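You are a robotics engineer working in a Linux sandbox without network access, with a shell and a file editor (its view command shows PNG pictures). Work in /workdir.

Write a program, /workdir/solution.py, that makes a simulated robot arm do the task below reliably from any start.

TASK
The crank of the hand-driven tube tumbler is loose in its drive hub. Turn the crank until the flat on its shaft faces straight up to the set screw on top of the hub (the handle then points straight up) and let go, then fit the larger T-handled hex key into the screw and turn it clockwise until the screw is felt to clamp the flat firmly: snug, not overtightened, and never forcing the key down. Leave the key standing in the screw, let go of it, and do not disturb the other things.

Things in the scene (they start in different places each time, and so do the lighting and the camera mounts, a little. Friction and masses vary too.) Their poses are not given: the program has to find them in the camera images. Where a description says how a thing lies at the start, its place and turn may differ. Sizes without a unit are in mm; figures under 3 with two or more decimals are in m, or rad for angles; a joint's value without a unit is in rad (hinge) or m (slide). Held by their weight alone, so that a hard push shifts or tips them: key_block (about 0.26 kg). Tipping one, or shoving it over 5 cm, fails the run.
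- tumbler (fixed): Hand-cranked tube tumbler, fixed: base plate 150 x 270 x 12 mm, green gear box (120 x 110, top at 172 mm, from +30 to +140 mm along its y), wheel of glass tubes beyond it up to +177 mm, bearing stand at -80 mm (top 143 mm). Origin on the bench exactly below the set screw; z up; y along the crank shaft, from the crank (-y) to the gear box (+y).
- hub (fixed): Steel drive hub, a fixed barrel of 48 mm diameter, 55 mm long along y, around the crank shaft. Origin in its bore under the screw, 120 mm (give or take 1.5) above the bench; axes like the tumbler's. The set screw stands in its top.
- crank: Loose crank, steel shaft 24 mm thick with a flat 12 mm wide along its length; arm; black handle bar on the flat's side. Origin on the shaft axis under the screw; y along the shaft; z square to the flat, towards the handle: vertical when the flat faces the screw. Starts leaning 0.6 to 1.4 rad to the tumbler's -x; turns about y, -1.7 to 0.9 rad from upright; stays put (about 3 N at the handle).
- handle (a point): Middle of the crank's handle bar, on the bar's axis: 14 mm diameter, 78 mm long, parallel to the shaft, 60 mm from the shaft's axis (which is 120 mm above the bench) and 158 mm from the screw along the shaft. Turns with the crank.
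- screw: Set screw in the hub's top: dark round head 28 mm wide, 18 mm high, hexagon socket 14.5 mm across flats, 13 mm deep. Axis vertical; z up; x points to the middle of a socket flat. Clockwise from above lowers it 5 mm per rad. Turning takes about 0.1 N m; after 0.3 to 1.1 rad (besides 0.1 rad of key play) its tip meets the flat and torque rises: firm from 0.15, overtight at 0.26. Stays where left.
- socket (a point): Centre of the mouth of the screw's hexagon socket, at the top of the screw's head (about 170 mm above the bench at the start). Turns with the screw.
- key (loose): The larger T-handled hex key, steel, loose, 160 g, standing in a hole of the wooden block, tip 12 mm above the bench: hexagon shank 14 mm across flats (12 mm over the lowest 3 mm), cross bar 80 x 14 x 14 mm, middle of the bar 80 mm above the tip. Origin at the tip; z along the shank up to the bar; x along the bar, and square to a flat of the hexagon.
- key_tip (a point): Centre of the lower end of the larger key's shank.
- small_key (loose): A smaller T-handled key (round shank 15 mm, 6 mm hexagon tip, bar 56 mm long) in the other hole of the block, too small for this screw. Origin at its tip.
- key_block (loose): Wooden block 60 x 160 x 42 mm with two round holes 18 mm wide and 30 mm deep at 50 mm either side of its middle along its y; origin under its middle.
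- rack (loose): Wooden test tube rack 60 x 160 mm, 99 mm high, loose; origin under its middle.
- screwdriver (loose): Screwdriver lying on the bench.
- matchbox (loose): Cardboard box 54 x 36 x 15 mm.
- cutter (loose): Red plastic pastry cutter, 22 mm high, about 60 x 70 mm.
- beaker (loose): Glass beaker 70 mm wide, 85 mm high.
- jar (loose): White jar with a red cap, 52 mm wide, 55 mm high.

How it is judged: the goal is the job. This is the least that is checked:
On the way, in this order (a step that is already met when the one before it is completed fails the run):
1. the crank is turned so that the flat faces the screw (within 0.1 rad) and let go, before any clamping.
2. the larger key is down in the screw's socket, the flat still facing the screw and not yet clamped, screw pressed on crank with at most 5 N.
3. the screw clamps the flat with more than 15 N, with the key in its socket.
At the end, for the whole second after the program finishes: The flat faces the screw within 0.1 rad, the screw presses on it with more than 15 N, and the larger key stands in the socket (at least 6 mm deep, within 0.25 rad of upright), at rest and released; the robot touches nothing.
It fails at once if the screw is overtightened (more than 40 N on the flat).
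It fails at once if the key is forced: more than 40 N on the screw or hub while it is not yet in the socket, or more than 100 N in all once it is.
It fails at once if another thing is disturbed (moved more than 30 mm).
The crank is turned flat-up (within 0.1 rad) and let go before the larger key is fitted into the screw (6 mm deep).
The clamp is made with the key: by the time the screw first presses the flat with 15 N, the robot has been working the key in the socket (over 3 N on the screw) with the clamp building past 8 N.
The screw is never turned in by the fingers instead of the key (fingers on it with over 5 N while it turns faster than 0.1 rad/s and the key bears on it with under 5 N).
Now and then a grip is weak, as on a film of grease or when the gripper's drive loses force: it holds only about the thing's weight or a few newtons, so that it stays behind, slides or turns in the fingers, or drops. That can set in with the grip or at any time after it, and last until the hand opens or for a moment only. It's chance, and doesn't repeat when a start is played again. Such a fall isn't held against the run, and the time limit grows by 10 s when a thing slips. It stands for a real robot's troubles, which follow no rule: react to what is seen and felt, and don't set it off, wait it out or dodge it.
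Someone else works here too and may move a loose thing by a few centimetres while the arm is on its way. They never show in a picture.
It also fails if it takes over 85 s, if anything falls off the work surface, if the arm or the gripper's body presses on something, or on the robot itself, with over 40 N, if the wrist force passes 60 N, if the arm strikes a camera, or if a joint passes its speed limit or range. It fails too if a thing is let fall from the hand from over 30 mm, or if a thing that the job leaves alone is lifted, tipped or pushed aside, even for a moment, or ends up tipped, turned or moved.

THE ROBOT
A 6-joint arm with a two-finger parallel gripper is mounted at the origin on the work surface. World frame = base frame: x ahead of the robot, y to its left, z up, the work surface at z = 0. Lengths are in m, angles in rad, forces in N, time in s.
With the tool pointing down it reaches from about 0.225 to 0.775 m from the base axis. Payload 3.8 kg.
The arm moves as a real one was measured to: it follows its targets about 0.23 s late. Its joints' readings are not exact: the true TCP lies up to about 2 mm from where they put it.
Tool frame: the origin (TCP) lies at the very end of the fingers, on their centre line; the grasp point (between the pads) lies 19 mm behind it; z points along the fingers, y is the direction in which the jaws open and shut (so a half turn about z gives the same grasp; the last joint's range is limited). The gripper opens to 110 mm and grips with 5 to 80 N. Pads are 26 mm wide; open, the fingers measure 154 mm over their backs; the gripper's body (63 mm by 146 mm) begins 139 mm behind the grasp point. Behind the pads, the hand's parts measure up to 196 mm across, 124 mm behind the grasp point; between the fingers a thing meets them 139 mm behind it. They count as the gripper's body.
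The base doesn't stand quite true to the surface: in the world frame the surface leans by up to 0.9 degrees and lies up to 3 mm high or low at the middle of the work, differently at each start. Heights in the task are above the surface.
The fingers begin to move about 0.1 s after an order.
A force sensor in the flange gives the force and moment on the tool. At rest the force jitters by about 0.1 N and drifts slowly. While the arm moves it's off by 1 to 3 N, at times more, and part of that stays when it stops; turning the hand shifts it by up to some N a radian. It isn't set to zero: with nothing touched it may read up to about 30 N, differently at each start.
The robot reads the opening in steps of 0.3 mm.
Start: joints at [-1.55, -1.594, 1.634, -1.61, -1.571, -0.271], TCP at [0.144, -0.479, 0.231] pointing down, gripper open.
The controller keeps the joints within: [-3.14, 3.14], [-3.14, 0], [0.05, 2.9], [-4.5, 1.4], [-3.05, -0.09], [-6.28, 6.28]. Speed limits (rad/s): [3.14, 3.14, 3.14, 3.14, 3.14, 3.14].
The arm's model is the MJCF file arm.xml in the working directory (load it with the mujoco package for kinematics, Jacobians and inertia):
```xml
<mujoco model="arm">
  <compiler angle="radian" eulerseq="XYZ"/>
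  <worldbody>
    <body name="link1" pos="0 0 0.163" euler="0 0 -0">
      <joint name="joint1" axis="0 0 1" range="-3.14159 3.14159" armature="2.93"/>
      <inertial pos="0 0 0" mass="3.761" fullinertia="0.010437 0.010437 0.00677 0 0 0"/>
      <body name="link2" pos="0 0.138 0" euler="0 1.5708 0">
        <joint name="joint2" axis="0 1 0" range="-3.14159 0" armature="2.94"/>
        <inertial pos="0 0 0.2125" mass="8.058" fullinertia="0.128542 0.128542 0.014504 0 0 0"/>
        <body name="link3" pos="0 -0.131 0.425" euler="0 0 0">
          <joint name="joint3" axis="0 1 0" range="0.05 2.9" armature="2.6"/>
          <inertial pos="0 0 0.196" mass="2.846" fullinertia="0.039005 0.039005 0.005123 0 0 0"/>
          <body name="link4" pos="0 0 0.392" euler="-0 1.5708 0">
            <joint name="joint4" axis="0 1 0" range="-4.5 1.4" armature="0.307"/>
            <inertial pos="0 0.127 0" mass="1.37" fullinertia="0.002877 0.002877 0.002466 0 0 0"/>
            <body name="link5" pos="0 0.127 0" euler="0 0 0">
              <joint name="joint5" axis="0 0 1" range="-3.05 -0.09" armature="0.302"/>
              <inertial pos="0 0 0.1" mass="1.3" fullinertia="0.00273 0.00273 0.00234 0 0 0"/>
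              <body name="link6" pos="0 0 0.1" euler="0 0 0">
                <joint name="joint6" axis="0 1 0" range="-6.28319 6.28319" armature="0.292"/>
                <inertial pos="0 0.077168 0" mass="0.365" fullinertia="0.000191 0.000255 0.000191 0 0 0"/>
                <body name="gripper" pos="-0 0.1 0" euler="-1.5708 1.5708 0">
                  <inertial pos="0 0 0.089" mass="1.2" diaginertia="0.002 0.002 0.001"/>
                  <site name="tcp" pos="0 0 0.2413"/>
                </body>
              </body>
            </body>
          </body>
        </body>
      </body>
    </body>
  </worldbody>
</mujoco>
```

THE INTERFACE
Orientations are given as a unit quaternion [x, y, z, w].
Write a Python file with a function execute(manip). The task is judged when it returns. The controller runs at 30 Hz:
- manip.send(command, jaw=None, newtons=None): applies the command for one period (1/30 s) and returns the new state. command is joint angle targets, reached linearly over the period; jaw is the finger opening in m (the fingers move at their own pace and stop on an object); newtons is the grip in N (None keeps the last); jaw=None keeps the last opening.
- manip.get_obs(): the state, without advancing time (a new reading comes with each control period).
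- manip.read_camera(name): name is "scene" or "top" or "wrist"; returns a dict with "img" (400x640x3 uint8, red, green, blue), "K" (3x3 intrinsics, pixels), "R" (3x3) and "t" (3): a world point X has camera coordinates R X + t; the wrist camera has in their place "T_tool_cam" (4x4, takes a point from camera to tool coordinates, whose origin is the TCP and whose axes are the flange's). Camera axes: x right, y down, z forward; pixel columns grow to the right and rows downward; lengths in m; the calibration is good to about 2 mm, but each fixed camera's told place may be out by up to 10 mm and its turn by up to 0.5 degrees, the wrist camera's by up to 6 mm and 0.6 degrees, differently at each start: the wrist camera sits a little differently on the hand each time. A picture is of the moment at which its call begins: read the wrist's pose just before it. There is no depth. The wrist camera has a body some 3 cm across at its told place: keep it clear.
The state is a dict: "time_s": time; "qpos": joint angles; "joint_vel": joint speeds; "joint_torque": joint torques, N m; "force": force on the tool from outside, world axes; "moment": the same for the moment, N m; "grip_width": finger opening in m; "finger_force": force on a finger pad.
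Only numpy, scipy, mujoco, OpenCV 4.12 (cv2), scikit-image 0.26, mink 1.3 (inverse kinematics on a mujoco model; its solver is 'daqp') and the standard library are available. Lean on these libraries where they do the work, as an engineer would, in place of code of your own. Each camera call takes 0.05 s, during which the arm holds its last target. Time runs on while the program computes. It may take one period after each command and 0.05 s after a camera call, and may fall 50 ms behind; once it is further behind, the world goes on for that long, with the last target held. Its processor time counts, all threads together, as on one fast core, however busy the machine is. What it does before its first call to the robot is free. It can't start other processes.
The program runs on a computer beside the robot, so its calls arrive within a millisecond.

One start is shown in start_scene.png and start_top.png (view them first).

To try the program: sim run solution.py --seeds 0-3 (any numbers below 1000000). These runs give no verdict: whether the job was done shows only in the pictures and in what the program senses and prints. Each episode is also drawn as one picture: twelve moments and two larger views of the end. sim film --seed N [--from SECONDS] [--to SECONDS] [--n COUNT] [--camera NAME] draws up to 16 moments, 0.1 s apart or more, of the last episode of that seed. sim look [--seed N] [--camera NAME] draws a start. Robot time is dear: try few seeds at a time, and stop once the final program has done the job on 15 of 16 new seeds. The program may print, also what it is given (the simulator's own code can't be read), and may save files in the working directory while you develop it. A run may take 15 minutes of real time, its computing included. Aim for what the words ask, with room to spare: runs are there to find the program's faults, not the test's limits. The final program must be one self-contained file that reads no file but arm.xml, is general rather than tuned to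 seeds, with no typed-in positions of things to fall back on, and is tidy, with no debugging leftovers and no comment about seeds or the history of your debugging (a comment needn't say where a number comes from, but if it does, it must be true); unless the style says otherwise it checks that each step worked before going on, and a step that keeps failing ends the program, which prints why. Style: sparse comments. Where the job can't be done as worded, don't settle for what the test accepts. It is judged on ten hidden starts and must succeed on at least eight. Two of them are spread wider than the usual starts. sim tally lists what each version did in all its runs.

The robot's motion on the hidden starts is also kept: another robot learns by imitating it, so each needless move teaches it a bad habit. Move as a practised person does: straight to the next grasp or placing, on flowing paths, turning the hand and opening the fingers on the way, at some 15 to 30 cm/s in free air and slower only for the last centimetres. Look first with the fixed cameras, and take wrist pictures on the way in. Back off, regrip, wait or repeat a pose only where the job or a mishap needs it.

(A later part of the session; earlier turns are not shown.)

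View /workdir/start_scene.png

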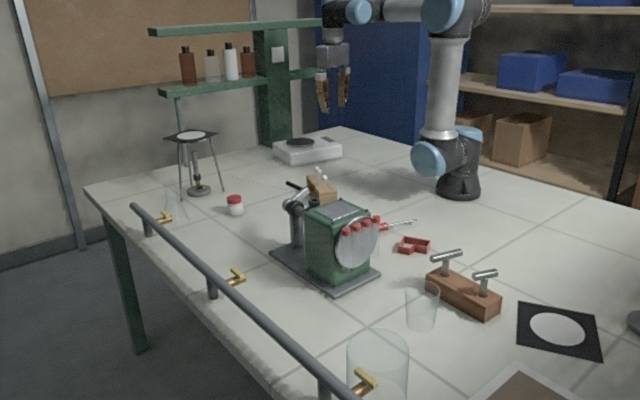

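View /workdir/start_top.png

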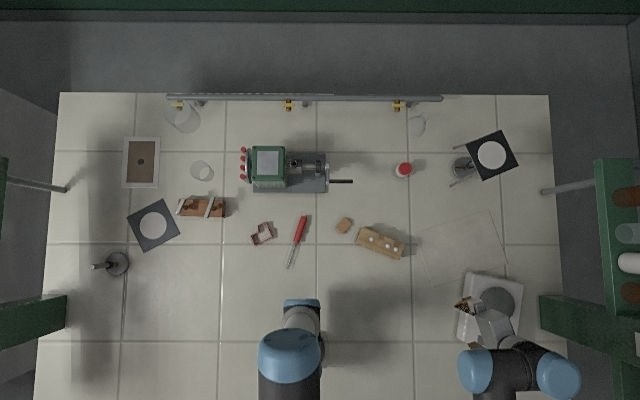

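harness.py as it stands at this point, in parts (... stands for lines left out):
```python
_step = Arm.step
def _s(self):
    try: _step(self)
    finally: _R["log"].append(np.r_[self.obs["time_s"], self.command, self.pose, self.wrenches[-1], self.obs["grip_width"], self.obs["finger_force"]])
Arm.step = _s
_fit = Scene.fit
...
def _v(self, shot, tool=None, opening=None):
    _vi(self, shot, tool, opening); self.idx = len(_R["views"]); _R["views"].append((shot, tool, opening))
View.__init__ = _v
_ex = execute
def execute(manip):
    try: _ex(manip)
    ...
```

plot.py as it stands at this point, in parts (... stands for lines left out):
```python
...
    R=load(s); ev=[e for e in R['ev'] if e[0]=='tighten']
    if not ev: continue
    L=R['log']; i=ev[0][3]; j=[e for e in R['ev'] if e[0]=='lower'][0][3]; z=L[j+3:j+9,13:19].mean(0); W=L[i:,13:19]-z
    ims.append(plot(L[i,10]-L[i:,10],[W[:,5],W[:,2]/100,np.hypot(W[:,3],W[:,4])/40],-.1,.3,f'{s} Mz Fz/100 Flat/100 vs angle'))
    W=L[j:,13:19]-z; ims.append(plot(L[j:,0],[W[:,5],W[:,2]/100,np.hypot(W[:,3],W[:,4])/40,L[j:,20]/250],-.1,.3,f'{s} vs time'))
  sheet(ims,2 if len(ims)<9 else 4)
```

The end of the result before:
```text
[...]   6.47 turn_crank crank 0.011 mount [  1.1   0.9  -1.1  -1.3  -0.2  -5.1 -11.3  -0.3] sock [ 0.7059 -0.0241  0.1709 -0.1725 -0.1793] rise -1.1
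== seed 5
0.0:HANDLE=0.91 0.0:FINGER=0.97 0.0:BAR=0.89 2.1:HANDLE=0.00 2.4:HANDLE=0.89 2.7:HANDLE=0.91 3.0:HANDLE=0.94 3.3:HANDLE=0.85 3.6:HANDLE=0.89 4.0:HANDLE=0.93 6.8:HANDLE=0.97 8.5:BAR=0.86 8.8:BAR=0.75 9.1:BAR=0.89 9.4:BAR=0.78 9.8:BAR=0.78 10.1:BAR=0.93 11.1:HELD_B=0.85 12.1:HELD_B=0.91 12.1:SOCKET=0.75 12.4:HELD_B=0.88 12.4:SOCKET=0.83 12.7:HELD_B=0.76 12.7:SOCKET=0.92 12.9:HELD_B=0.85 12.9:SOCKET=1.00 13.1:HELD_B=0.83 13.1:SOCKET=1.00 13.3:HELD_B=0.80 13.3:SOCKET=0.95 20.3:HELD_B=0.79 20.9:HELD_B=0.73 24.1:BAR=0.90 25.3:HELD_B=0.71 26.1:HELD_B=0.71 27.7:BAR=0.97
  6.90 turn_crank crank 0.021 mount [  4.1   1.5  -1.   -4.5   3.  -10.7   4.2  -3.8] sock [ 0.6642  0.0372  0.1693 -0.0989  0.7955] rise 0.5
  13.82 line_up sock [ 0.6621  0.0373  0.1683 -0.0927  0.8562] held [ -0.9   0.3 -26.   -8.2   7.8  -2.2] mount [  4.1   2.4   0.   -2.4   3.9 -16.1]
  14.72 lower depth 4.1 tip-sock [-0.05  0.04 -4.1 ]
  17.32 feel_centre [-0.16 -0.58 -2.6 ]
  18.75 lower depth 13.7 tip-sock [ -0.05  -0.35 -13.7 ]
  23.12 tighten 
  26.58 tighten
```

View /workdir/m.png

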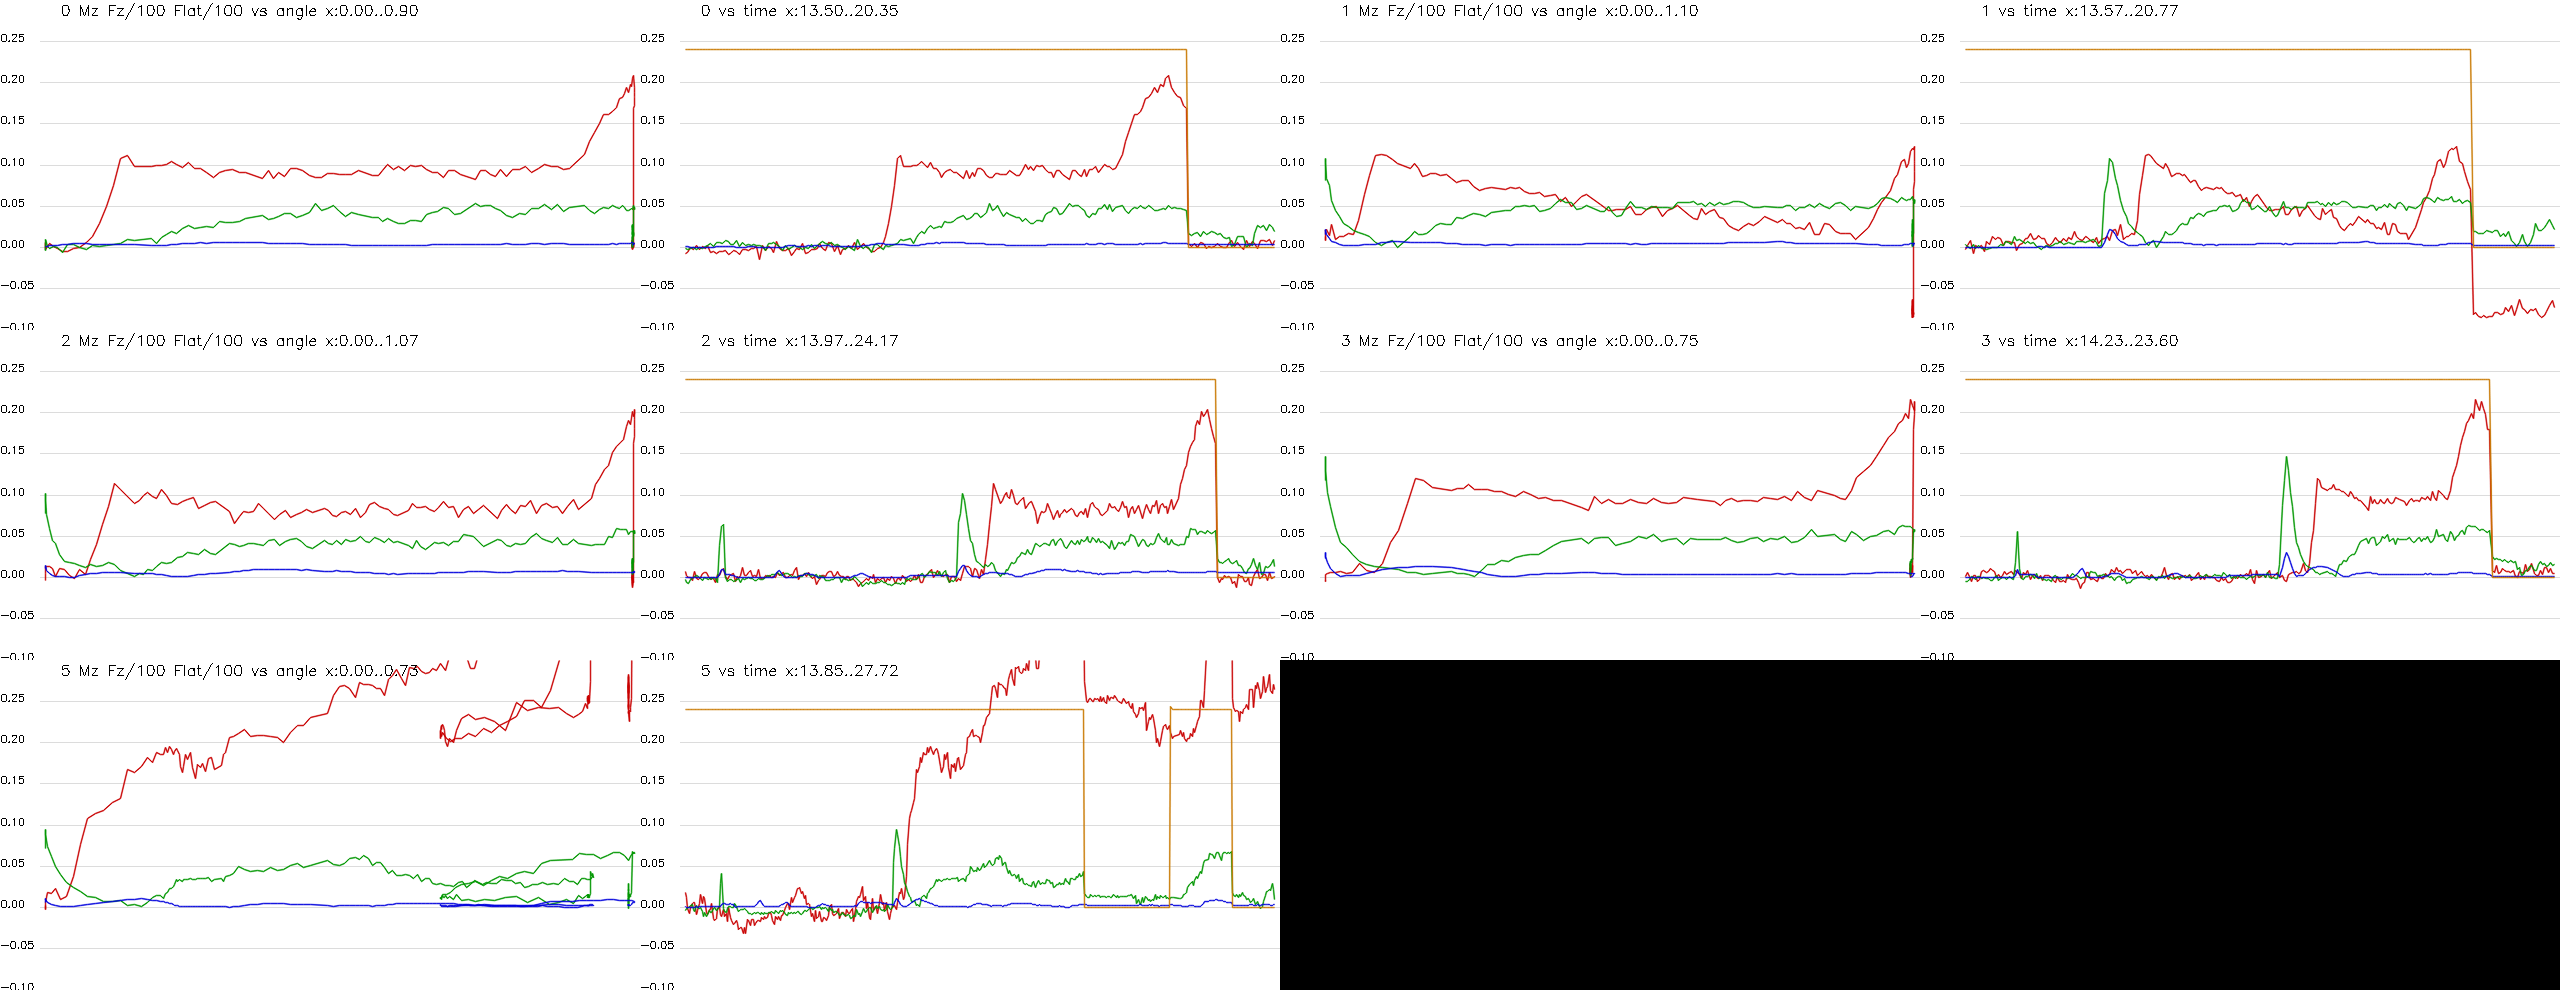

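```bash
cd /workdir; export OMP_NUM_THREADS=1; cat > z.py <<'E'
from plot import *
l,p=pickle.load(open('data/p1.pkl','rb')); g=lambda k:np.array([e[k] for e in l]); t=g('time_s')
ims=[plot(t,[g('joint_torque')[:,5],g('joint_vel')[:,5],g('moment')[:,2]*10],-3,3,'tau6 vel Mz*10',900,400)]
ims.append(plot(g('qpos')[:,5],[g('moment')[:,2]],-.1,.1,'Mz vs q6',900,400))
l,p,m=pickle.load(open('data/p2.pkl','rb')); t=g('time_s')
ims.append(plot(t,[g('joint_torque')[:,5],g('joint_vel')[:,5],g('moment')[:,2]],-.5,.5,'p2 tau6 vel Mz',900,400))
R=load(5); L=R['log']; ims.append(plot(L[:,0],[L[:,18]-L[0,18],(L[:,10]-1.5)/2,L[:,20]/200],-.5,.7,'5 Mz yaw',900,400))
R=load(4); L=R['log'][270:]; ims.append(plot(L[:,0],[L[:,9],L[:,19],L[:,20]/1000,(L[:,15]-L[0,15])/100],-.05,.2,'4 z width ff Fz',900,400))
sheet(ims,2,'m2.png')
E
python z.py; python fits.py z 4:10.1:17.7 0:9.8:11 0:12.8:16.1 0:20:21
```

View /workdir/m2.png

View /workdir/m.png

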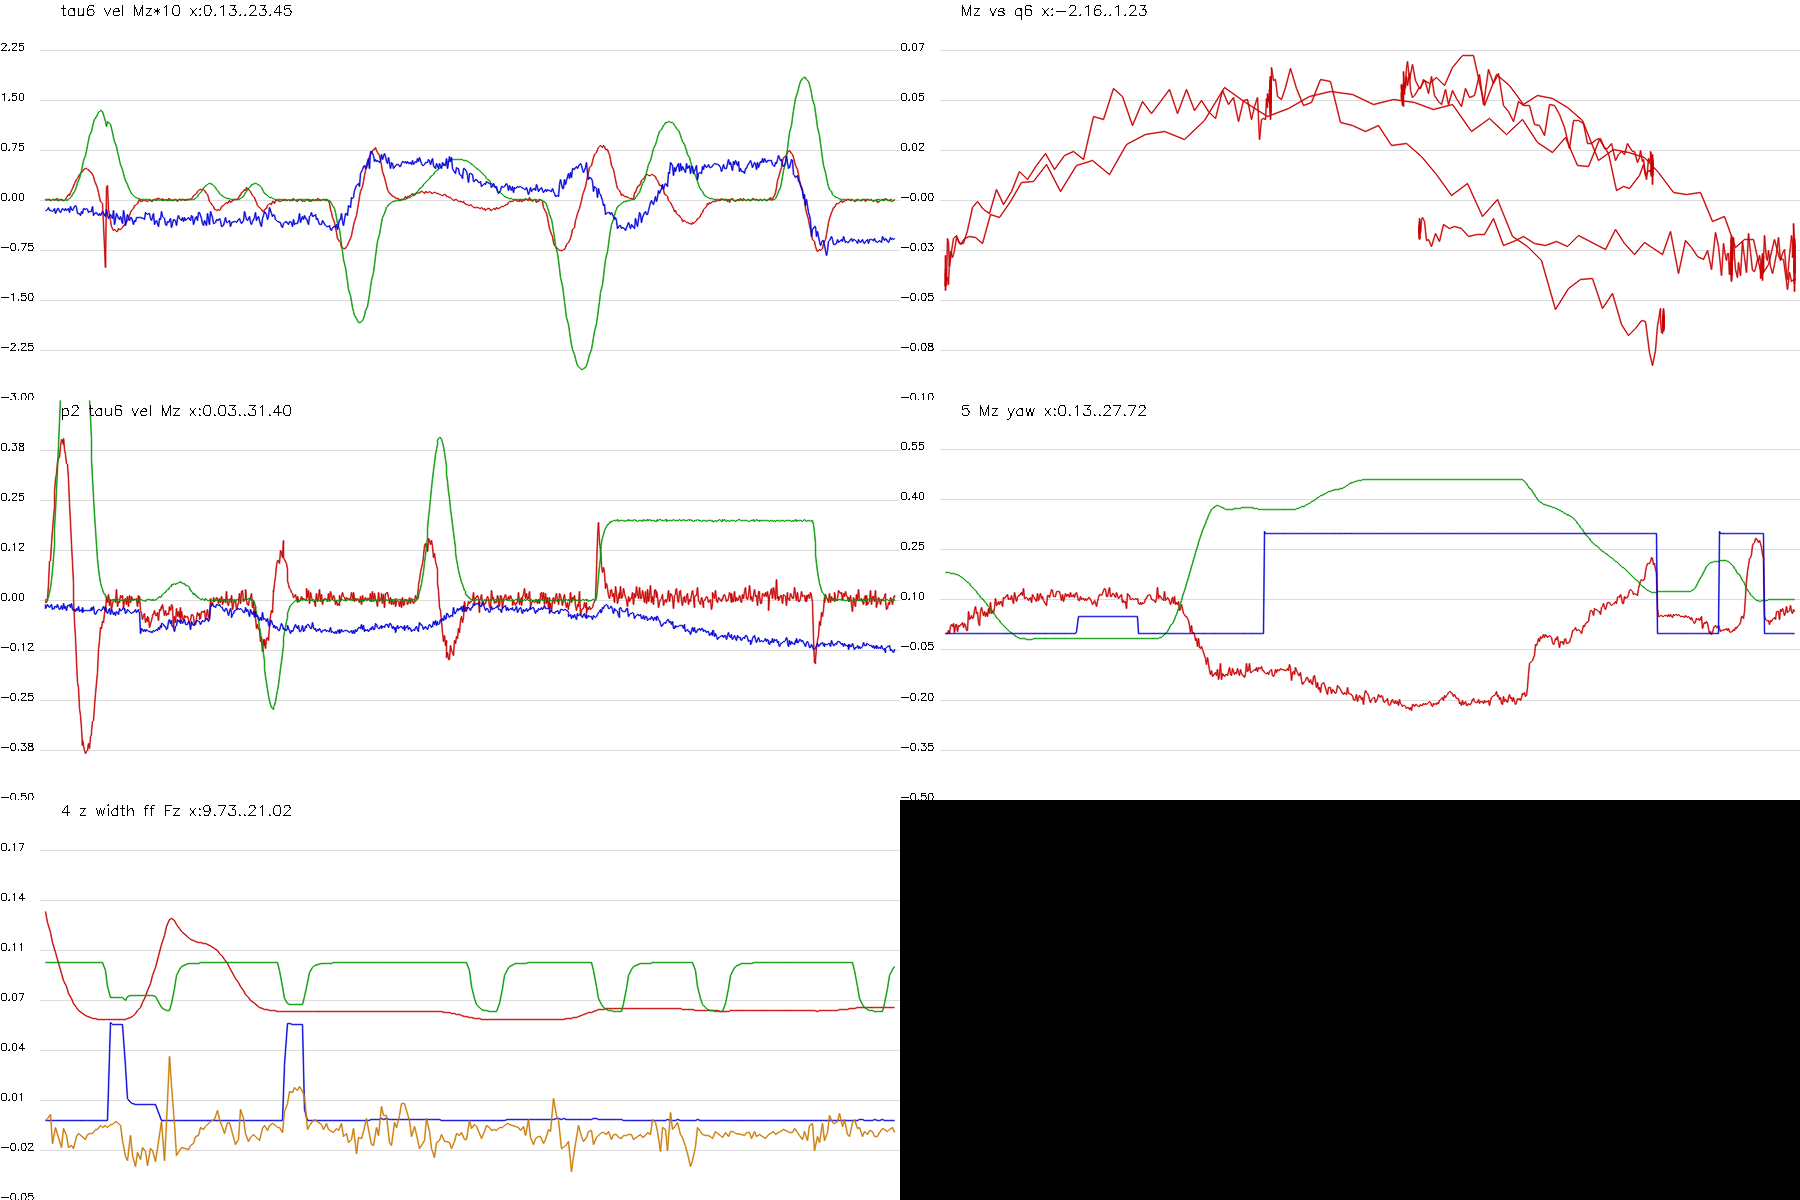

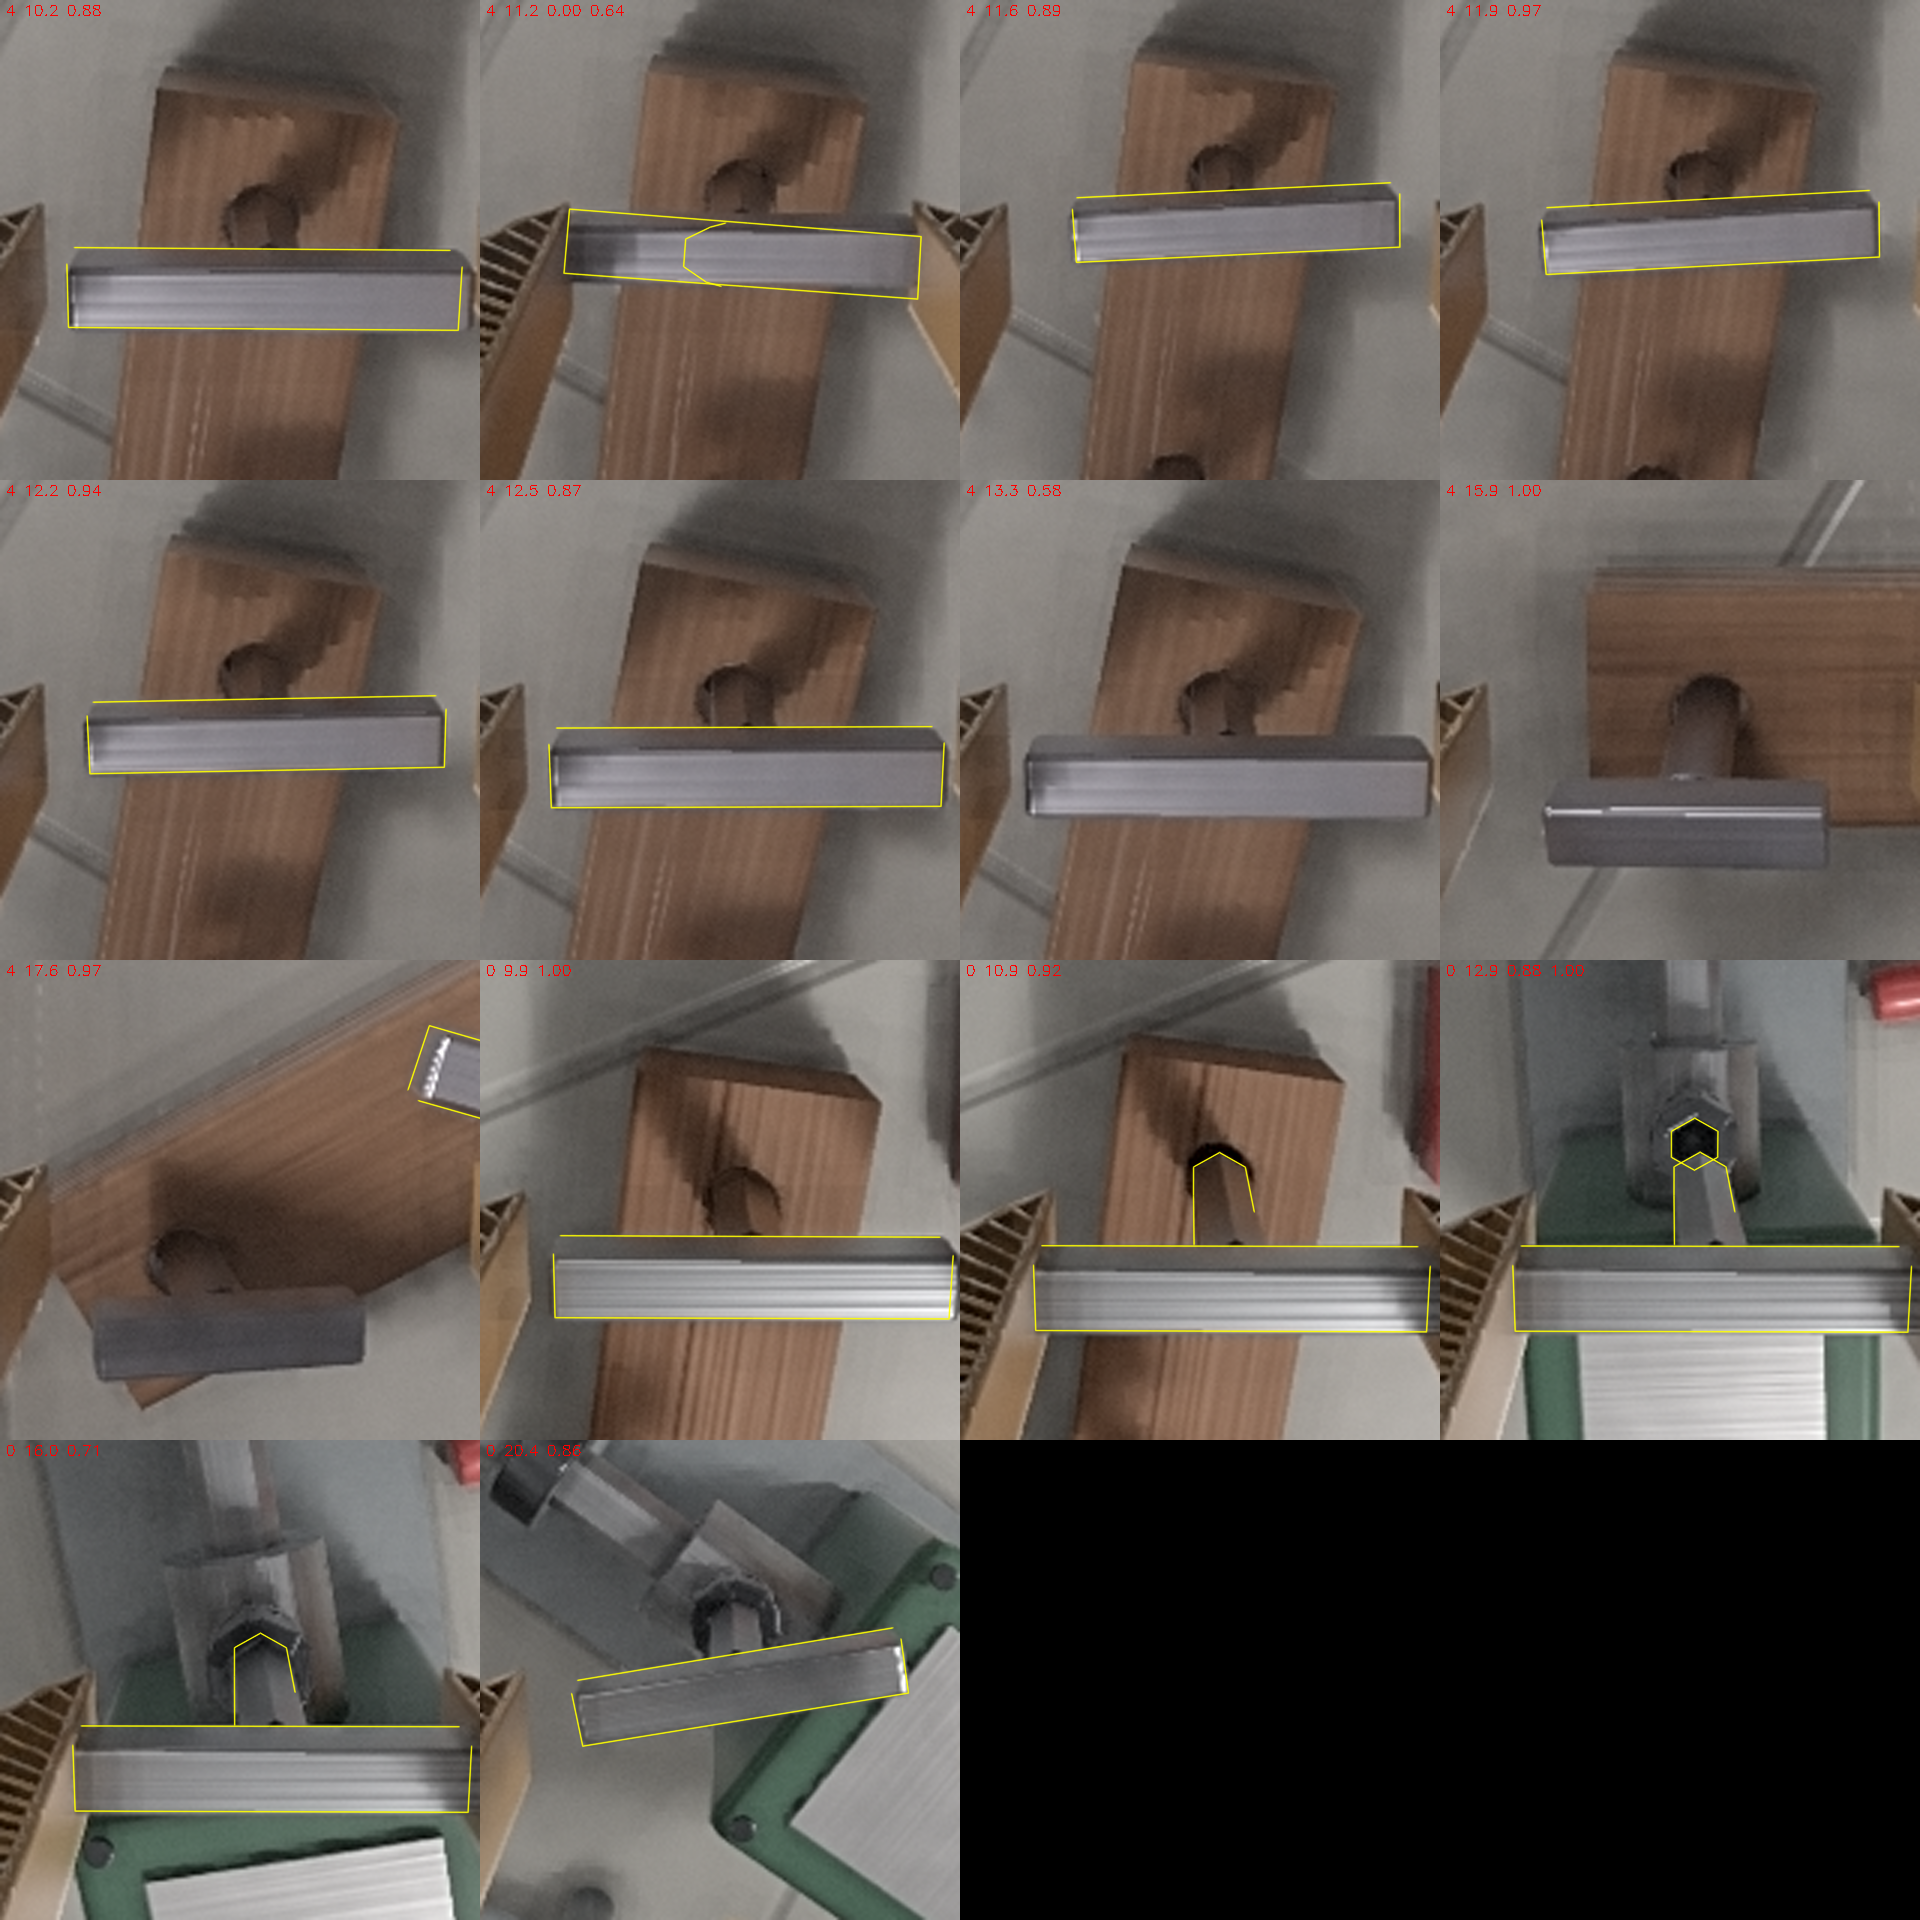

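```bash
cd /workdir; export OMP_NUM_THREADS=1; python - <<'E'
def rep(a,b):
    global s
    assert a in s,a
    s=s.replace(a,b)
s=open('part_arm.py').read()
rep("self.jaw = self.newtons = self.held_width = None","self.jaw, self.newtons, self.holding = None, None, False")
rep('''        if self.held_width and self.obs["grip_width"] < self.held_width - 0.004:
            self.held_width = None
''','''        if self.holding and self.empty():
            self.holding = False
''')
s=s[:s.index("    def grip(")]+'''    def empty(self):
        return self.obs["grip_width"] < self.jaw + 0.003

    def weak(self):
        return self.obs["finger_force"] < 0.5 * self.newtons

    def grip(self, width, newtons):
        """Close on something of a known width; returns whether it is there."""
        self.jaw, self.newtons = max(0, width - 0.017), newtons
        widths = []
        while len(widths) < 7 or (np.ptp(widths[-3:]) > 0.0004 and len(widths) < 30):
            self.step()
            widths.append(self.obs["grip_width"])
        return not self.empty() and widths[-1] < width + 0.003

    def release(self, opening):
        self.jaw, self.holding = opening, False
        self.wait(0.25)
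'''
open('part_arm.py','w').write(s)

s=open('part_vis.py').read()
rep('''    best = large[int(large[1][1] + small[0][1] > large[0][1] + small[1][1])][0]
''','''    which = int(large[1][1] + small[0][1] > large[0][1] + small[1][1])
    if min(large[which][1], small[1 - which][1]) < 0.25:
        return False
    best = large[which][0]
''')
rep("    scene.assume(KEY, best[KEY], 0.004)\n    scene.assume(KEY_YAW, best[KEY_YAW], 0.05)\n    scene.assume(KEY_TILT, 0, 0.005)\n","    scene.expect_key(best[KEY], 0.004, best[KEY_YAW], 0.05)\n")
rep('''    def score(self''','''    def expect_key(self, bar, sigma, yaw, yaw_sigma):
        self.assume(KEY, bar, sigma)
        self.assume(KEY_YAW, yaw, yaw_sigma)
        self.assume(KEY_TILT, 0, 0.005)

    def score(self''')
open('part_vis.py','w').write(s)

s=open('part_job.py').read()
a=s.index("NOMINAL_TORQUE, FIRM"); b=s.index("class Job")
s=s[:a]+'''LEAST_TORQUE, SNUG_TORQUE, CLAMP_STIFFNESS = 0.175, 0.2, 1.1
WRIST_INERTIA = 0.294


class TorqueGauge:
    """Clockwise torque: the quick but drifting moment sensor, anchored to the last joint's noisy torque."""

    def __init__(self, arm, offset):
        self.recent = deque([arm.obs] * 3, maxlen=3)
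        self.drift, self.P = np.array([offset, 0.0]), np.diag([0.02, 0.2]) ** 2

    def read(self, obs):
        self.recent.append(obs)
        before, middle, after = self.recent
        times, speeds = np.transpose([(o["time_s"], o["joint_vel"][5]) for o in self.recent])
        inertial = WRIST_INERTIA * np.diff(speeds) / np.maximum(np.diff(times), DT)
        offset = middle["moment"][2] - middle["joint_torque"][5] + inertial.mean()
        F = np.array([[1, middle["qpos"][5] - before["qpos"][5]], [0, 1]])
        self.drift, self.P = F @ self.drift, F @ self.P @ F.T + np.diag([0.002, 0.005]) ** 2
        gain = self.P[0] / (self.P[0, 0] + 0.017 ** 2 + inertial @ inertial / 2)
        self.drift, self.P = self.drift + gain * (offset - self.drift[0]), self.P - np.outer(gain, self.P[0])
        return (middle["moment"][2] + after["moment"][2]) / 2 - self.drift[0]


'''+s[b:]
rep("        self.key_in_block, self.running_torque = True, None\n","        self.key_tracked = self.key_at_screw = False\n        self.eye = self.first_sight = self.zero = None\n        self.torque = 0.0\n")
rep('''        things = wooden_things(self.scene, view, centre, half_size, 0.006)
        return any(spot_key(self.scene, view, *thing) for thing in things[:1])
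''','''        trial = copy.deepcopy(self.scene)
        things = wooden_things(trial, view, centre, half_size, 0.006)
        if not things or not spot_key(trial, view, *things[0]):
            return False
        self.scene.x, self.scene.P = trial.x, trial.P
        return True
''')
s=s[:s.index("    # Taking the key")]+'''    # Taking the key

    def look_at_key(self):
        scene, view = self.scene, self.wrist_view()
        if self.key_tracked:
            scene.loosen(KEY, 0.0004)
            scene.loosen(KEY_YAW, 0.02)
            self.key_tracked = scene.find(view, [BAR], 400, need=0.65)
        if not self.key_tracked and self.arm.pose[2] > 0.13:
            self.key_tracked = self.spot_block(view, np.r_[scene.x[BLOCK][:2], BLOCK_HEIGHT], (0.17, 0.17))
        return self.key_tracked

    def bar_pose(self):
        x = self.scene.x
        return np.r_[x[KEY] - BAR_DEPTH * UP, nearest(x[KEY_YAW] + np.pi / 2, self.arm.goal[3], np.pi), 0, 0]

    def take_key(self):
        self.arm.aim_level(self.bar_pose())
        self.home_in("key", self.look_at_key, self.bar_pose)
        self.close_on_key()

    def close_on_key(self):
        arm, scene = self.arm, self.scene
        arm.holding = arm.grip(BAR_LENGTH, 60)
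        if not arm.holding:
            raise Mishap("the fingers missed the key")
        if arm.weak():
            raise Mishap("the grip is weak")
        position, R = arm.forward(arm.obs["qpos"])
        scene.assume(HELD, (scene.x[KEY] - position) @ R * (1, 0, 1), (0.001, 0.0005, 0.0007))
        scene.assume(HELD_TURN, 0, 0.04)

    def look_at_held_key(self, tip_shows=True):
        """Update the key's place in the hand. Returns the picture, and whether the bar has slid."""
        scene, view = self.scene, self.wrist_view(hide_hand=False)
        before = scene.x.copy()
        if not scene.fit(view, [HELD_BAR], need=0.55):
            scene.loosen(HELD, (0.003, 0.0005, 0.012))
            scene.loosen(HELD_TURN, (0.05, 0.08, 0.08))
            if not scene.find(view, [HELD_BAR], 1500):
                return view, True
        if tip_shows:
            scene.loosen(HELD_TURN, 0.003)
            if not scene.find(view, [HELD_SHANK], 200, need=0.6):
                scene.loosen(HELD_TURN, (0.03, 0.06, 0))
        change = abs(scene.x - before)
        return view, change[HELD].max() > 0.004 or change[HELD_TURN][2] > 0.09

    def check_grip(self):
        if self.arm.weak() or self.look_at_held_key(tip_shows=False)[1]:
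            raise Mishap("the grip on the key gave way")

    def tip_in_hand(self):
        return self.scene.x[HELD] + turn(self.scene.x[HELD_TURN]) @ UP * KEY_LENGTH

    def key_pose(self, tip, yaw):
        """The hand's pose that stands the held key upright on a point."""
        R = yawed(yaw) @ (turn(self.scene.x[HELD_TURN]) @ KEY_IN_TOOL).T
        return hand_pose(tip - R @ self.tip_in_hand(), R, self.arm.goal[3])

    def tip(self):
        position, R = self.arm.forward(self.arm.obs["qpos"])
        return position + R @ self.tip_in_hand()

    def key_yaw(self):
        bar = self.arm.forward(self.arm.obs["qpos"])[1] @ turn(self.scene.x[HELD_TURN]) @ KEY_IN_TOOL[:, 0]
        return np.arctan2(bar[1], bar[0])

    def tip_load(self):
        """Force on the tip. The sideways part comes from the moments, which are far less noisy."""
        load = self.arm.wrench() - self.zero
        position, R = self.arm.forward(self.arm.obs["qpos"])
        x, y, z = R @ (self.tip_in_hand() + SENSOR_TO_TCP * UP)
        return np.array([(load[4] + x * load[2]) / z, (y * load[2] - load[3]) / z, load[2]])

    def set_back(self, rest):
        """Stand a slipping key back in its hole."""
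        arm = self.arm
        arm.hold(arm.pose)
        arm.wait(0.3)
        self.look_at_held_key(tip_shows=False)
        self.zero = arm.wrench(3)
        while self.tip()[2] > rest + 0.008 and self.tip_load()[2] < 5:
            arm.hold(arm.goal - np.r_[0.018 * DT * UP, 0, 0, 0])
            arm.step()

    def draw_key(self):
        arm, rest = self.arm, self.tip()[2]
        arm.aim_height(self.entry_pose(-CARRY_CLEARANCE)[2], 1.45)
        for period in range(18):
            arm.step()
            if arm.weak() or (period == 11 and self.look_at_held_key(tip_shows=False)[1]):
                self.set_back(rest)
                raise Mishap("the grip gave way on lifting the key")

    # Fitting the key

    def look_at_socket(self, parts):
        view, _ = self.look_at_held_key()
        view.hide_hand(self.scene.x)
        view.hide_held_key(self.scene.x)
        self.scene.loosen(SOCKET, 0.0002)
        return self.scene.find(view, parts, 300)

    def entry_point(self, depth):
        """The way in runs along the camera's line of sight, so an error in height does not miss the mouth."""
        arm = self.arm
        sight = tilted(arm.goal[4:]) @ yawed(arm.goal[3]) @ TOOL_DOWN @ (self.tip_in_hand() - self.eye)
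        slant = np.clip(depth - PILOT, -0.0015, 0.001) * sight[:2] / -sight[2]
        return self.scene.x[SOCKET] + np.r_[slant, -depth]

    def entry_yaw(self):
        return nearest(self.scene.x[SCREW_YAW], self.arm.goal[3] - np.pi / 2, np.pi / 3)

    def entry_pose(self, depth):
        return self.key_pose(self.entry_point(depth), self.entry_yaw())

    def carry_key(self):
        arm, over = self.arm, self.entry_pose(-CARRY_CLEARANCE)
        arm.aim(over, max(1.4, arm.duration(over)))
        self.scene.loosen(SOCKET, (0.0015, 0.0015, 0.0005))
        for until in (0.5, 0.25, 0.0):
            arm.run(until)
            self.look_at_socket([SOCKET_MOUTH, LID])

    def line_up(self):
        arm, seen = self.arm, []
        self.scene.loosen(SOCKET, (0.0005, 0.0005, 0))
        arm.aim_level(self.entry_pose(0), 0.45)
        arm.aim(self.entry_pose(-STANDOFF), 0.95)
        for _ in range(3):
            arm.wait(0.15)
            seen.append(self.look_at_socket([SOCKET_MOUTH]))
            arm.aim(self.entry_pose(-STANDOFF), 0.3)
        arm.run()
        arm.wait(0.1)
        self.zero = arm.wrench(3)
        return any(seen)

    def lower(self, path, yaw, depth):
        """Lower the key gently, yielding sideways, until it meets something. Returns whether it is home."""
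        arm, give = self.arm, np.zeros(3)
        while depth < SOCKET_DEPTH + 0.008:
            depth += 0.012 * DT
            arm.hold(self.key_pose(path(depth) + give, yaw))
            arm.step()
            if depth < -0.001:
                self.zero = arm.wrench(5)
            load = self.tip_load()
            give[:2] += 0.0006 * DT * load[:2]
            if load[2] > 4:
                break
        arm.hold(arm.pose)
        arm.step()
        self.check_grip()
        return self.depth() > 0.008

    def depth(self):
        return self.scene.x[SOCKET][2] - self.tip()[2]

    def lower_at(self, point, yaw):
        mouth = np.r_[point[:2], self.scene.x[SOCKET][2]]
        return self.lower(lambda depth: mouth - depth * UP, yaw, self.depth())

    def feel_centre(self, yaw):
        """With only the narrow end in the socket, touch three of its walls. Returns their centre, if found."""
        arm, start, shift = self.arm, self.tip() + 0.0015 * UP, np.zeros(3)
        arm.hold(self.key_pose(start, yaw))
        arm.wait(0.25)
        for direction in yawed(yaw + np.arange(3) * 2 * np.pi / 3)[:, :, 0]:
            for reach in np.arange(0.0003, 0.004, 0.0035 * DT):
                arm.hold(self.key_pose(start + reach * direction, yaw))
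                arm.step()
                if self.tip_load() @ direction < -0.35:
                    break
            else:
                return None
            shift += 2 / 3 * direction * (direction @ (self.tip() - start))
        return start + shift

    def work_key_in(self):
        arm, yaw = self.arm, self.entry_yaw()
        centre = self.feel_centre(yaw)
        if centre is None:
            return False
        for twist in (0, 0.06, -0.06, 0.12, -0.12):
            arm.hold(self.key_pose(centre, yaw + twist))
            arm.wait(0.35)
            if self.lower_at(centre, yaw + twist):
                return True
        return False

    def insert_key(self):
        arm = self.arm
        for _ in range(3):
            if self.key_at_screw:
                home = self.lower_at(self.tip(), self.key_yaw())
            else:
                self.key_at_screw = self.line_up()
                home = self.key_at_screw and self.lower(self.entry_point, self.entry_yaw(), -STANDOFF)
            if home or (self.key_at_screw and self.work_key_in()):
                return
            arm.aim_height(self.entry_pose(-CARRY_CLEARANCE)[2], 0.8)
            arm.run()
            self.key_at_screw = False
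            self.scene.loosen(SOCKET, 0.0015)
            self.scene.loosen(SCREW_YAW, 0.3)
        raise Failure("the key would not go into the socket")

    # Tightening

    def tighten(self):
        """Turn clockwise, keeping the key lightly seated as the screw sinks, and ease off as it clamps."""
        arm, tip, yaw = self.arm, self.tip(), self.key_yaw()
        start, gauge = arm.pose[3], TorqueGauge(arm, self.zero[5])
        top_rate = 0.28 if self.torque < 0.14 else 0.1
        torque, checked = 0.0, arm.obs
        while torque < SNUG_TORQUE:
            if start - arm.pose[3] > 1.8:
                raise Mishap("the key turns without clamping")
            due = arm.now() > checked["time_s"] + 1.0 and torque < 0.125 or arm.now() > checked["time_s"] + 2.0
            if due or arm.weak() or abs(arm.obs["grip_width"] - checked["grip_width"]) > 0.0008:
                self.check_grip()
                checked = arm.obs
            to_go = (SNUG_TORQUE + 0.005 - torque) / CLAMP_STIFFNESS - (arm.pose[3] - arm.goal[3])
            rate, load = np.clip(8 * to_go, 0.03, top_rate), self.tip_load()
            feed = SCREW_LEAD * rate * np.interp(torque, (0.02, 0.05, 0.12, 0.14), (0, 1, 1, 0.3))
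            yaw -= rate * DT
            tip += DT * np.r_[0.0005 * load[:2], 0.0003 * (load[2] - SEATING_FORCE) - feed]
            arm.hold(self.key_pose(tip, yaw))
            arm.step()
            torque = gauge.read(arm.obs)
            self.torque = max(self.torque, torque)
        arm.hold(np.r_[arm.goal[:3], arm.pose[3], arm.goal[4:]])

    def let_go(self):
        arm = self.arm
        arm.release(KEY_OPENING)
        arm.aim_height(arm.goal[2] + 0.06)
        arm.run()
        arm.wait(0.2)
        if not self.spot_key_in_socket():
            raise Failure("the screw is tight, but the key is not seen standing in it")

    # Mishaps

    def spot_key_near(self, bar, sigma):
        self.scene.expect_key(bar, sigma, self.arm.pose[3] - np.pi / 2, 0.2)
        return self.scene.find(self.wrist_view(), [BAR], 1500, need=0.7)

    def spot_key_in_socket(self):
        return self.spot_key_near(self.scene.x[SOCKET] + (KEY_LENGTH - 0.011) * UP, (0.0025, 0.0025, 0.006))

    def regrip_in_socket(self):
        arm = self.arm
        arm.aim(self.bar_pose())
        arm.run()
        arm.wait(0.3)
        self.zero = arm.wrench(5) - np.r_[KEY_WEIGHT * UP, 0, 0, 0]
        self.close_on_key()
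        self.look_at_held_key(tip_shows=False)

    def recover(self):
        """Open the hand, and see where the key has been left."""
        arm, scene = self.arm, self.scene
        arm.hold(arm.pose)
        arm.release(KEY_OPENING)
        arm.wait(0.2)
        if np.linalg.norm(arm.pose[:2] - scene.x[SOCKET][:2]) < 0.04:
            self.key_at_screw = self.spot_key_in_socket()
            if self.key_at_screw:
                return
        else:
            self.key_tracked = self.spot_key_near(scene.x[KEY].copy(), (0.005, 0.005, 0.002))
            if self.key_tracked:
                return
        raise Failure("the key has fallen over")

    def do(self):
        self.survey()
        self.turn_crank()
        for _ in range(6):
            try:
                if self.key_at_screw:
                    self.regrip_in_socket()
                else:
                    self.take_key()
                    self.draw_key()
                    self.carry_key()
                self.insert_key()
                self.tighten()
            except Mishap as mishap:
                print(f"At {self.arm.now():.1f} s {mishap}.")
                self.recover()
            if self.torque > LEAST_TORQUE:
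                self.let_go()
                print(f"The screw is snug at {self.torque:.2f} N m and the key stands in it.")
                return
        raise Failure("too many mishaps with the key")


def execute(manip):
    try:
        Job(manip).do()
    except Failure as failure:
        print(f"Stopped: {failure}.")
'''
rep("CARRY_CLEARANCE = 0.05\nTIP_LEVER = 0.40","CARRY_CLEARANCE, STANDOFF = 0.05, 0.004\nSENSOR_TO_TCP, KEY_WEIGHT = 0.34, 1.6")
open('part_job.py','w').write(s)
s=open('harness.py').read()
rep('self.obs["finger_force"]])','self.obs["finger_force"], self.obs["joint_torque"][5], self.obs["joint_vel"][5], np.nan])')
rep("_ex = execute","_rd = TorqueGauge.read\ndef _r(self, obs):\n    t = _rd(self, obs); _R['log'][-1][-1] = t; return t\nTorqueGauge.read = _r\n_ex = execute")
open('harness.py','w').write(s)
s=open('rep.py').read()
rep("depth {e[4]*1e3:.1f}","{e[4]}")
rep('''print(' '.join(f"{f['t']:.1f}:{(f['parts'][0] or '?')[:6]}={f['r']:.2f}" for f in R['fits']))''','''print(' '.join(f"{f['t']:.1f}:{(f['parts'][0] or '?')[:6]}={f['r']:.2f}" for f in R['fits'] if f['r']<.72))''')
open('rep.py','w').write(s)
s=open('plot.py').read()
s=s[:s.index("    ims.append(plot(L[i,10]")]+'''    W=L[j:,13:19]-z; jt=np.convolve(L[:,21]-.294*np.gradient(L[:,22],L[:,0]),np.ones(3)/3,'same'); ims.append(plot(L[j:,0],[W[:,5],W[:,2]/100,np.nan_to_num(L[j:,23]),L[j:,20]/250,jt[j:]],-.1,.3,f'{s} Mz(r) Fz(g) gauge(b) joint(p)'))
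  sheet(ims,3)
'''
open('plot.py','w').write(s)
E
./go.sh 4-9; python rep.py 4 5 6 7 8 9; python plot.py 4 5 6 7 8 9
```

View /workdir/m.png

```text
seed 4: ran (23.4 s)
   {'wrist_N': 10.81, 'joint_speed': 0.32}
    The screw is snug at 0.20 N m and the key stands in it.
seed 5: ran (20.92 s)
   {'wrist_N': 24.44, 'joint_speed': 0.32}
    The screw is snug at 0.21 N m and the key stands in it.
seed 6: ran (22.3 s)
   {'wrist_N': 12.14, 'joint_speed': 0.32}
    The screw is snug at 0.20 N m and the key stands in it.
seed 7: ran (19.43 s)
   {'wrist_N': 11.21, 'joint_speed': 0.33}
    The screw is snug at 0.20 N m and the key stands in it.
seed 8: ran (22.18 s)
   {'wrist_N': 24.86, 'joint_speed': 0.3}
    The screw is snug at 0.20 N m and the key stands in it.
seed 9: ran (22.85 s)
   {'wrist_N': 24.19, 'joint_speed': 0.32}
    The screw is snug at 0.21 N m and the key stands in it.
seed 4 drawn, picture: /workdir/pics/film_31_4.png
seed 5 drawn, picture: /workdir/pics/film_31_5.png
seed 6 drawn, picture: /workdir/pics/film_31_6.png
seed 7 drawn, picture: /workdir/pics/film_31_7.png
seed 8 drawn, picture: /workdir/pics/film_31_8.png
seed 9 drawn, picture: /workdir/pics/film_31_9.png
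6 run
== seed 4
2.1:HANDLE=0.00 3.4:HANDLE=0.68 11.1:HELD_B=0.61 13.0:HELD_B=0.58 13.3:HELD_B=0.58 13.7:HELD_B=0.69 13.7:HELD_S=0.71 13.9:HELD_B=0.64 16.7:HELD_B=0.69 18.7:HELD_B=0.69
  6.47 turn_crank crank 0.011 mount [  1.1   0.9  -1.1  -1.3  -0.2  -5.  -11.3  -0.4] sock [ 0.7059 -0.0241  0.1709 -0.1726 -0.1793] rise -1.1
  14.62 line_up sock [ 0.7056 -0.0228  0.1697 -0.1704 -0.1792] held [ -0.3   1.3 -24.9  25.2  -4.3  -6. ] mount [ 1.3  1.2 -0.4 -0.9 -0.9 -7.2]
  16.73 lower True tip-sock [ -0.18  -0.02 -17.79]
  21.02 tighten 
== seed 5
2.1:HANDLE=0.00 9.1:BAR=0.69 9.4:BAR=0.00 15.2:HELD_B=0.69 16.3:HELD_B=0.67 17.3:HELD_B=0.67
  6.90 turn_crank crank 0.022 mount [  4.1   1.6  -1.   -4.4   2.9 -11.2   3.3  -3.5] sock [ 0.6641  0.0373  0.1692 -0.098   0.7958] rise 0.3
  13.88 line_up sock [ 0.6623  0.0373  0.1686 -0.0936  0.8599] held [ -0.7  -0.1 -25.5 -11.5  10.5   0.8] mount [  4.2   2.2  -0.4  -3.5   3.1 -15.4]
  15.30 lower True tip-sock [-0.09  0.07 -9.66]
  18.53 tighten 
== seed 6
1.6:HANDLE=0.00
  6.03 turn_crank crank 0.019 mount [-0.9  2.1  5.6 -2.5  3.  -8.7 -1.3  1.8] sock [ 0.5207 -0.0392  0.1733 -0.0538 -1.0466] rise 0.2
  14.02 line_up sock [ 0.5206 -0.0395  0.1723 -0.053  -1.0539] held [ -0.9   0.1 -25.9   8.5   9.3  -9.2] mount [-0.6  2.2  6.3 -2.6  1.7 -9.9]
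  15.77 lower True tip-sock [  0.14  -0.04 -13.34]
  19.92 tighten 
== seed 7
1.7:HANDLE=0.63 11.0:HELD_S=0.00 11.2:HELD_B=0.69 11.2:SOCKET=0.69
  5.78 turn_crank crank 0.020 mount [-1.  -1.2  2.5 -2.9 -2.1 -5.9  5.2 -9.9] sock [ 0.564  -0.0334  0.1709 -0.114  -0.0879] rise -0.8
  12.57 line_up sock [ 0.5638 -0.0332  0.1708 -0.1147 -0.0971] held [ -0.8   0.5 -25.2   3.6  13.2   2.5] mount [-1.2 -1.4  3.1 -3.7 -1.1 -5.7]
  14.42 lower True tip-sock [  0.08  -0.   -14.76]
  17.05 tighten 
== seed 8
12.6:HELD_S=0.00
  6.35 turn_crank crank 0.024 mount [ -2.2  -1.3   2.5  -4.6   2.1 -12.7  -7.7   3.4] sock [ 0.623  -0.039   0.168   0.1077  0.1024] rise -1.0
  14.23 line_up sock [ 0.6217 -0.0395  0.1687  0.1092  0.1183] held [  0.3   1.3 -24.4  27.  -11.9 -13.4] mount [ -2.2  -1.1   2.5  -4.7   2.  -14.8]
  16.32 lower True tip-sock [  0.07   0.26 -17.6 ]
  19.80 tighten 
== seed 9
10.6:HELD_B=0.69 12.3:HELD_B=0.56 12.5:HELD_B=0.64 12.5:HELD_S=0.00 12.5:SOCKET=0.00 12.8:HELD_B=0.69 13.0:HELD_B=0.61 13.2:HELD_B=0.64 16.9:HELD_B=0.69
  6.62 turn_crank crank 0.021 mount [-0.7  3.   2.9 -3.1  7.2 -9.7 -5.2  4.8] sock [ 0.6966 -0.0497  0.1684  0.101   0.1061] rise 1.2
  13.88 line_up sock [ 0.6961 -0.0495  0.1691  0.1021  0.1173] held [  0.5   0.9 -24.2  32.4  -3.9  -4.6] mount [ -0.7   3.1   3.   -3.2   8.  -11.1]
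  15.93 lower True tip-sock [  0.02   0.24 -17.05]
  20.47 tighten
```

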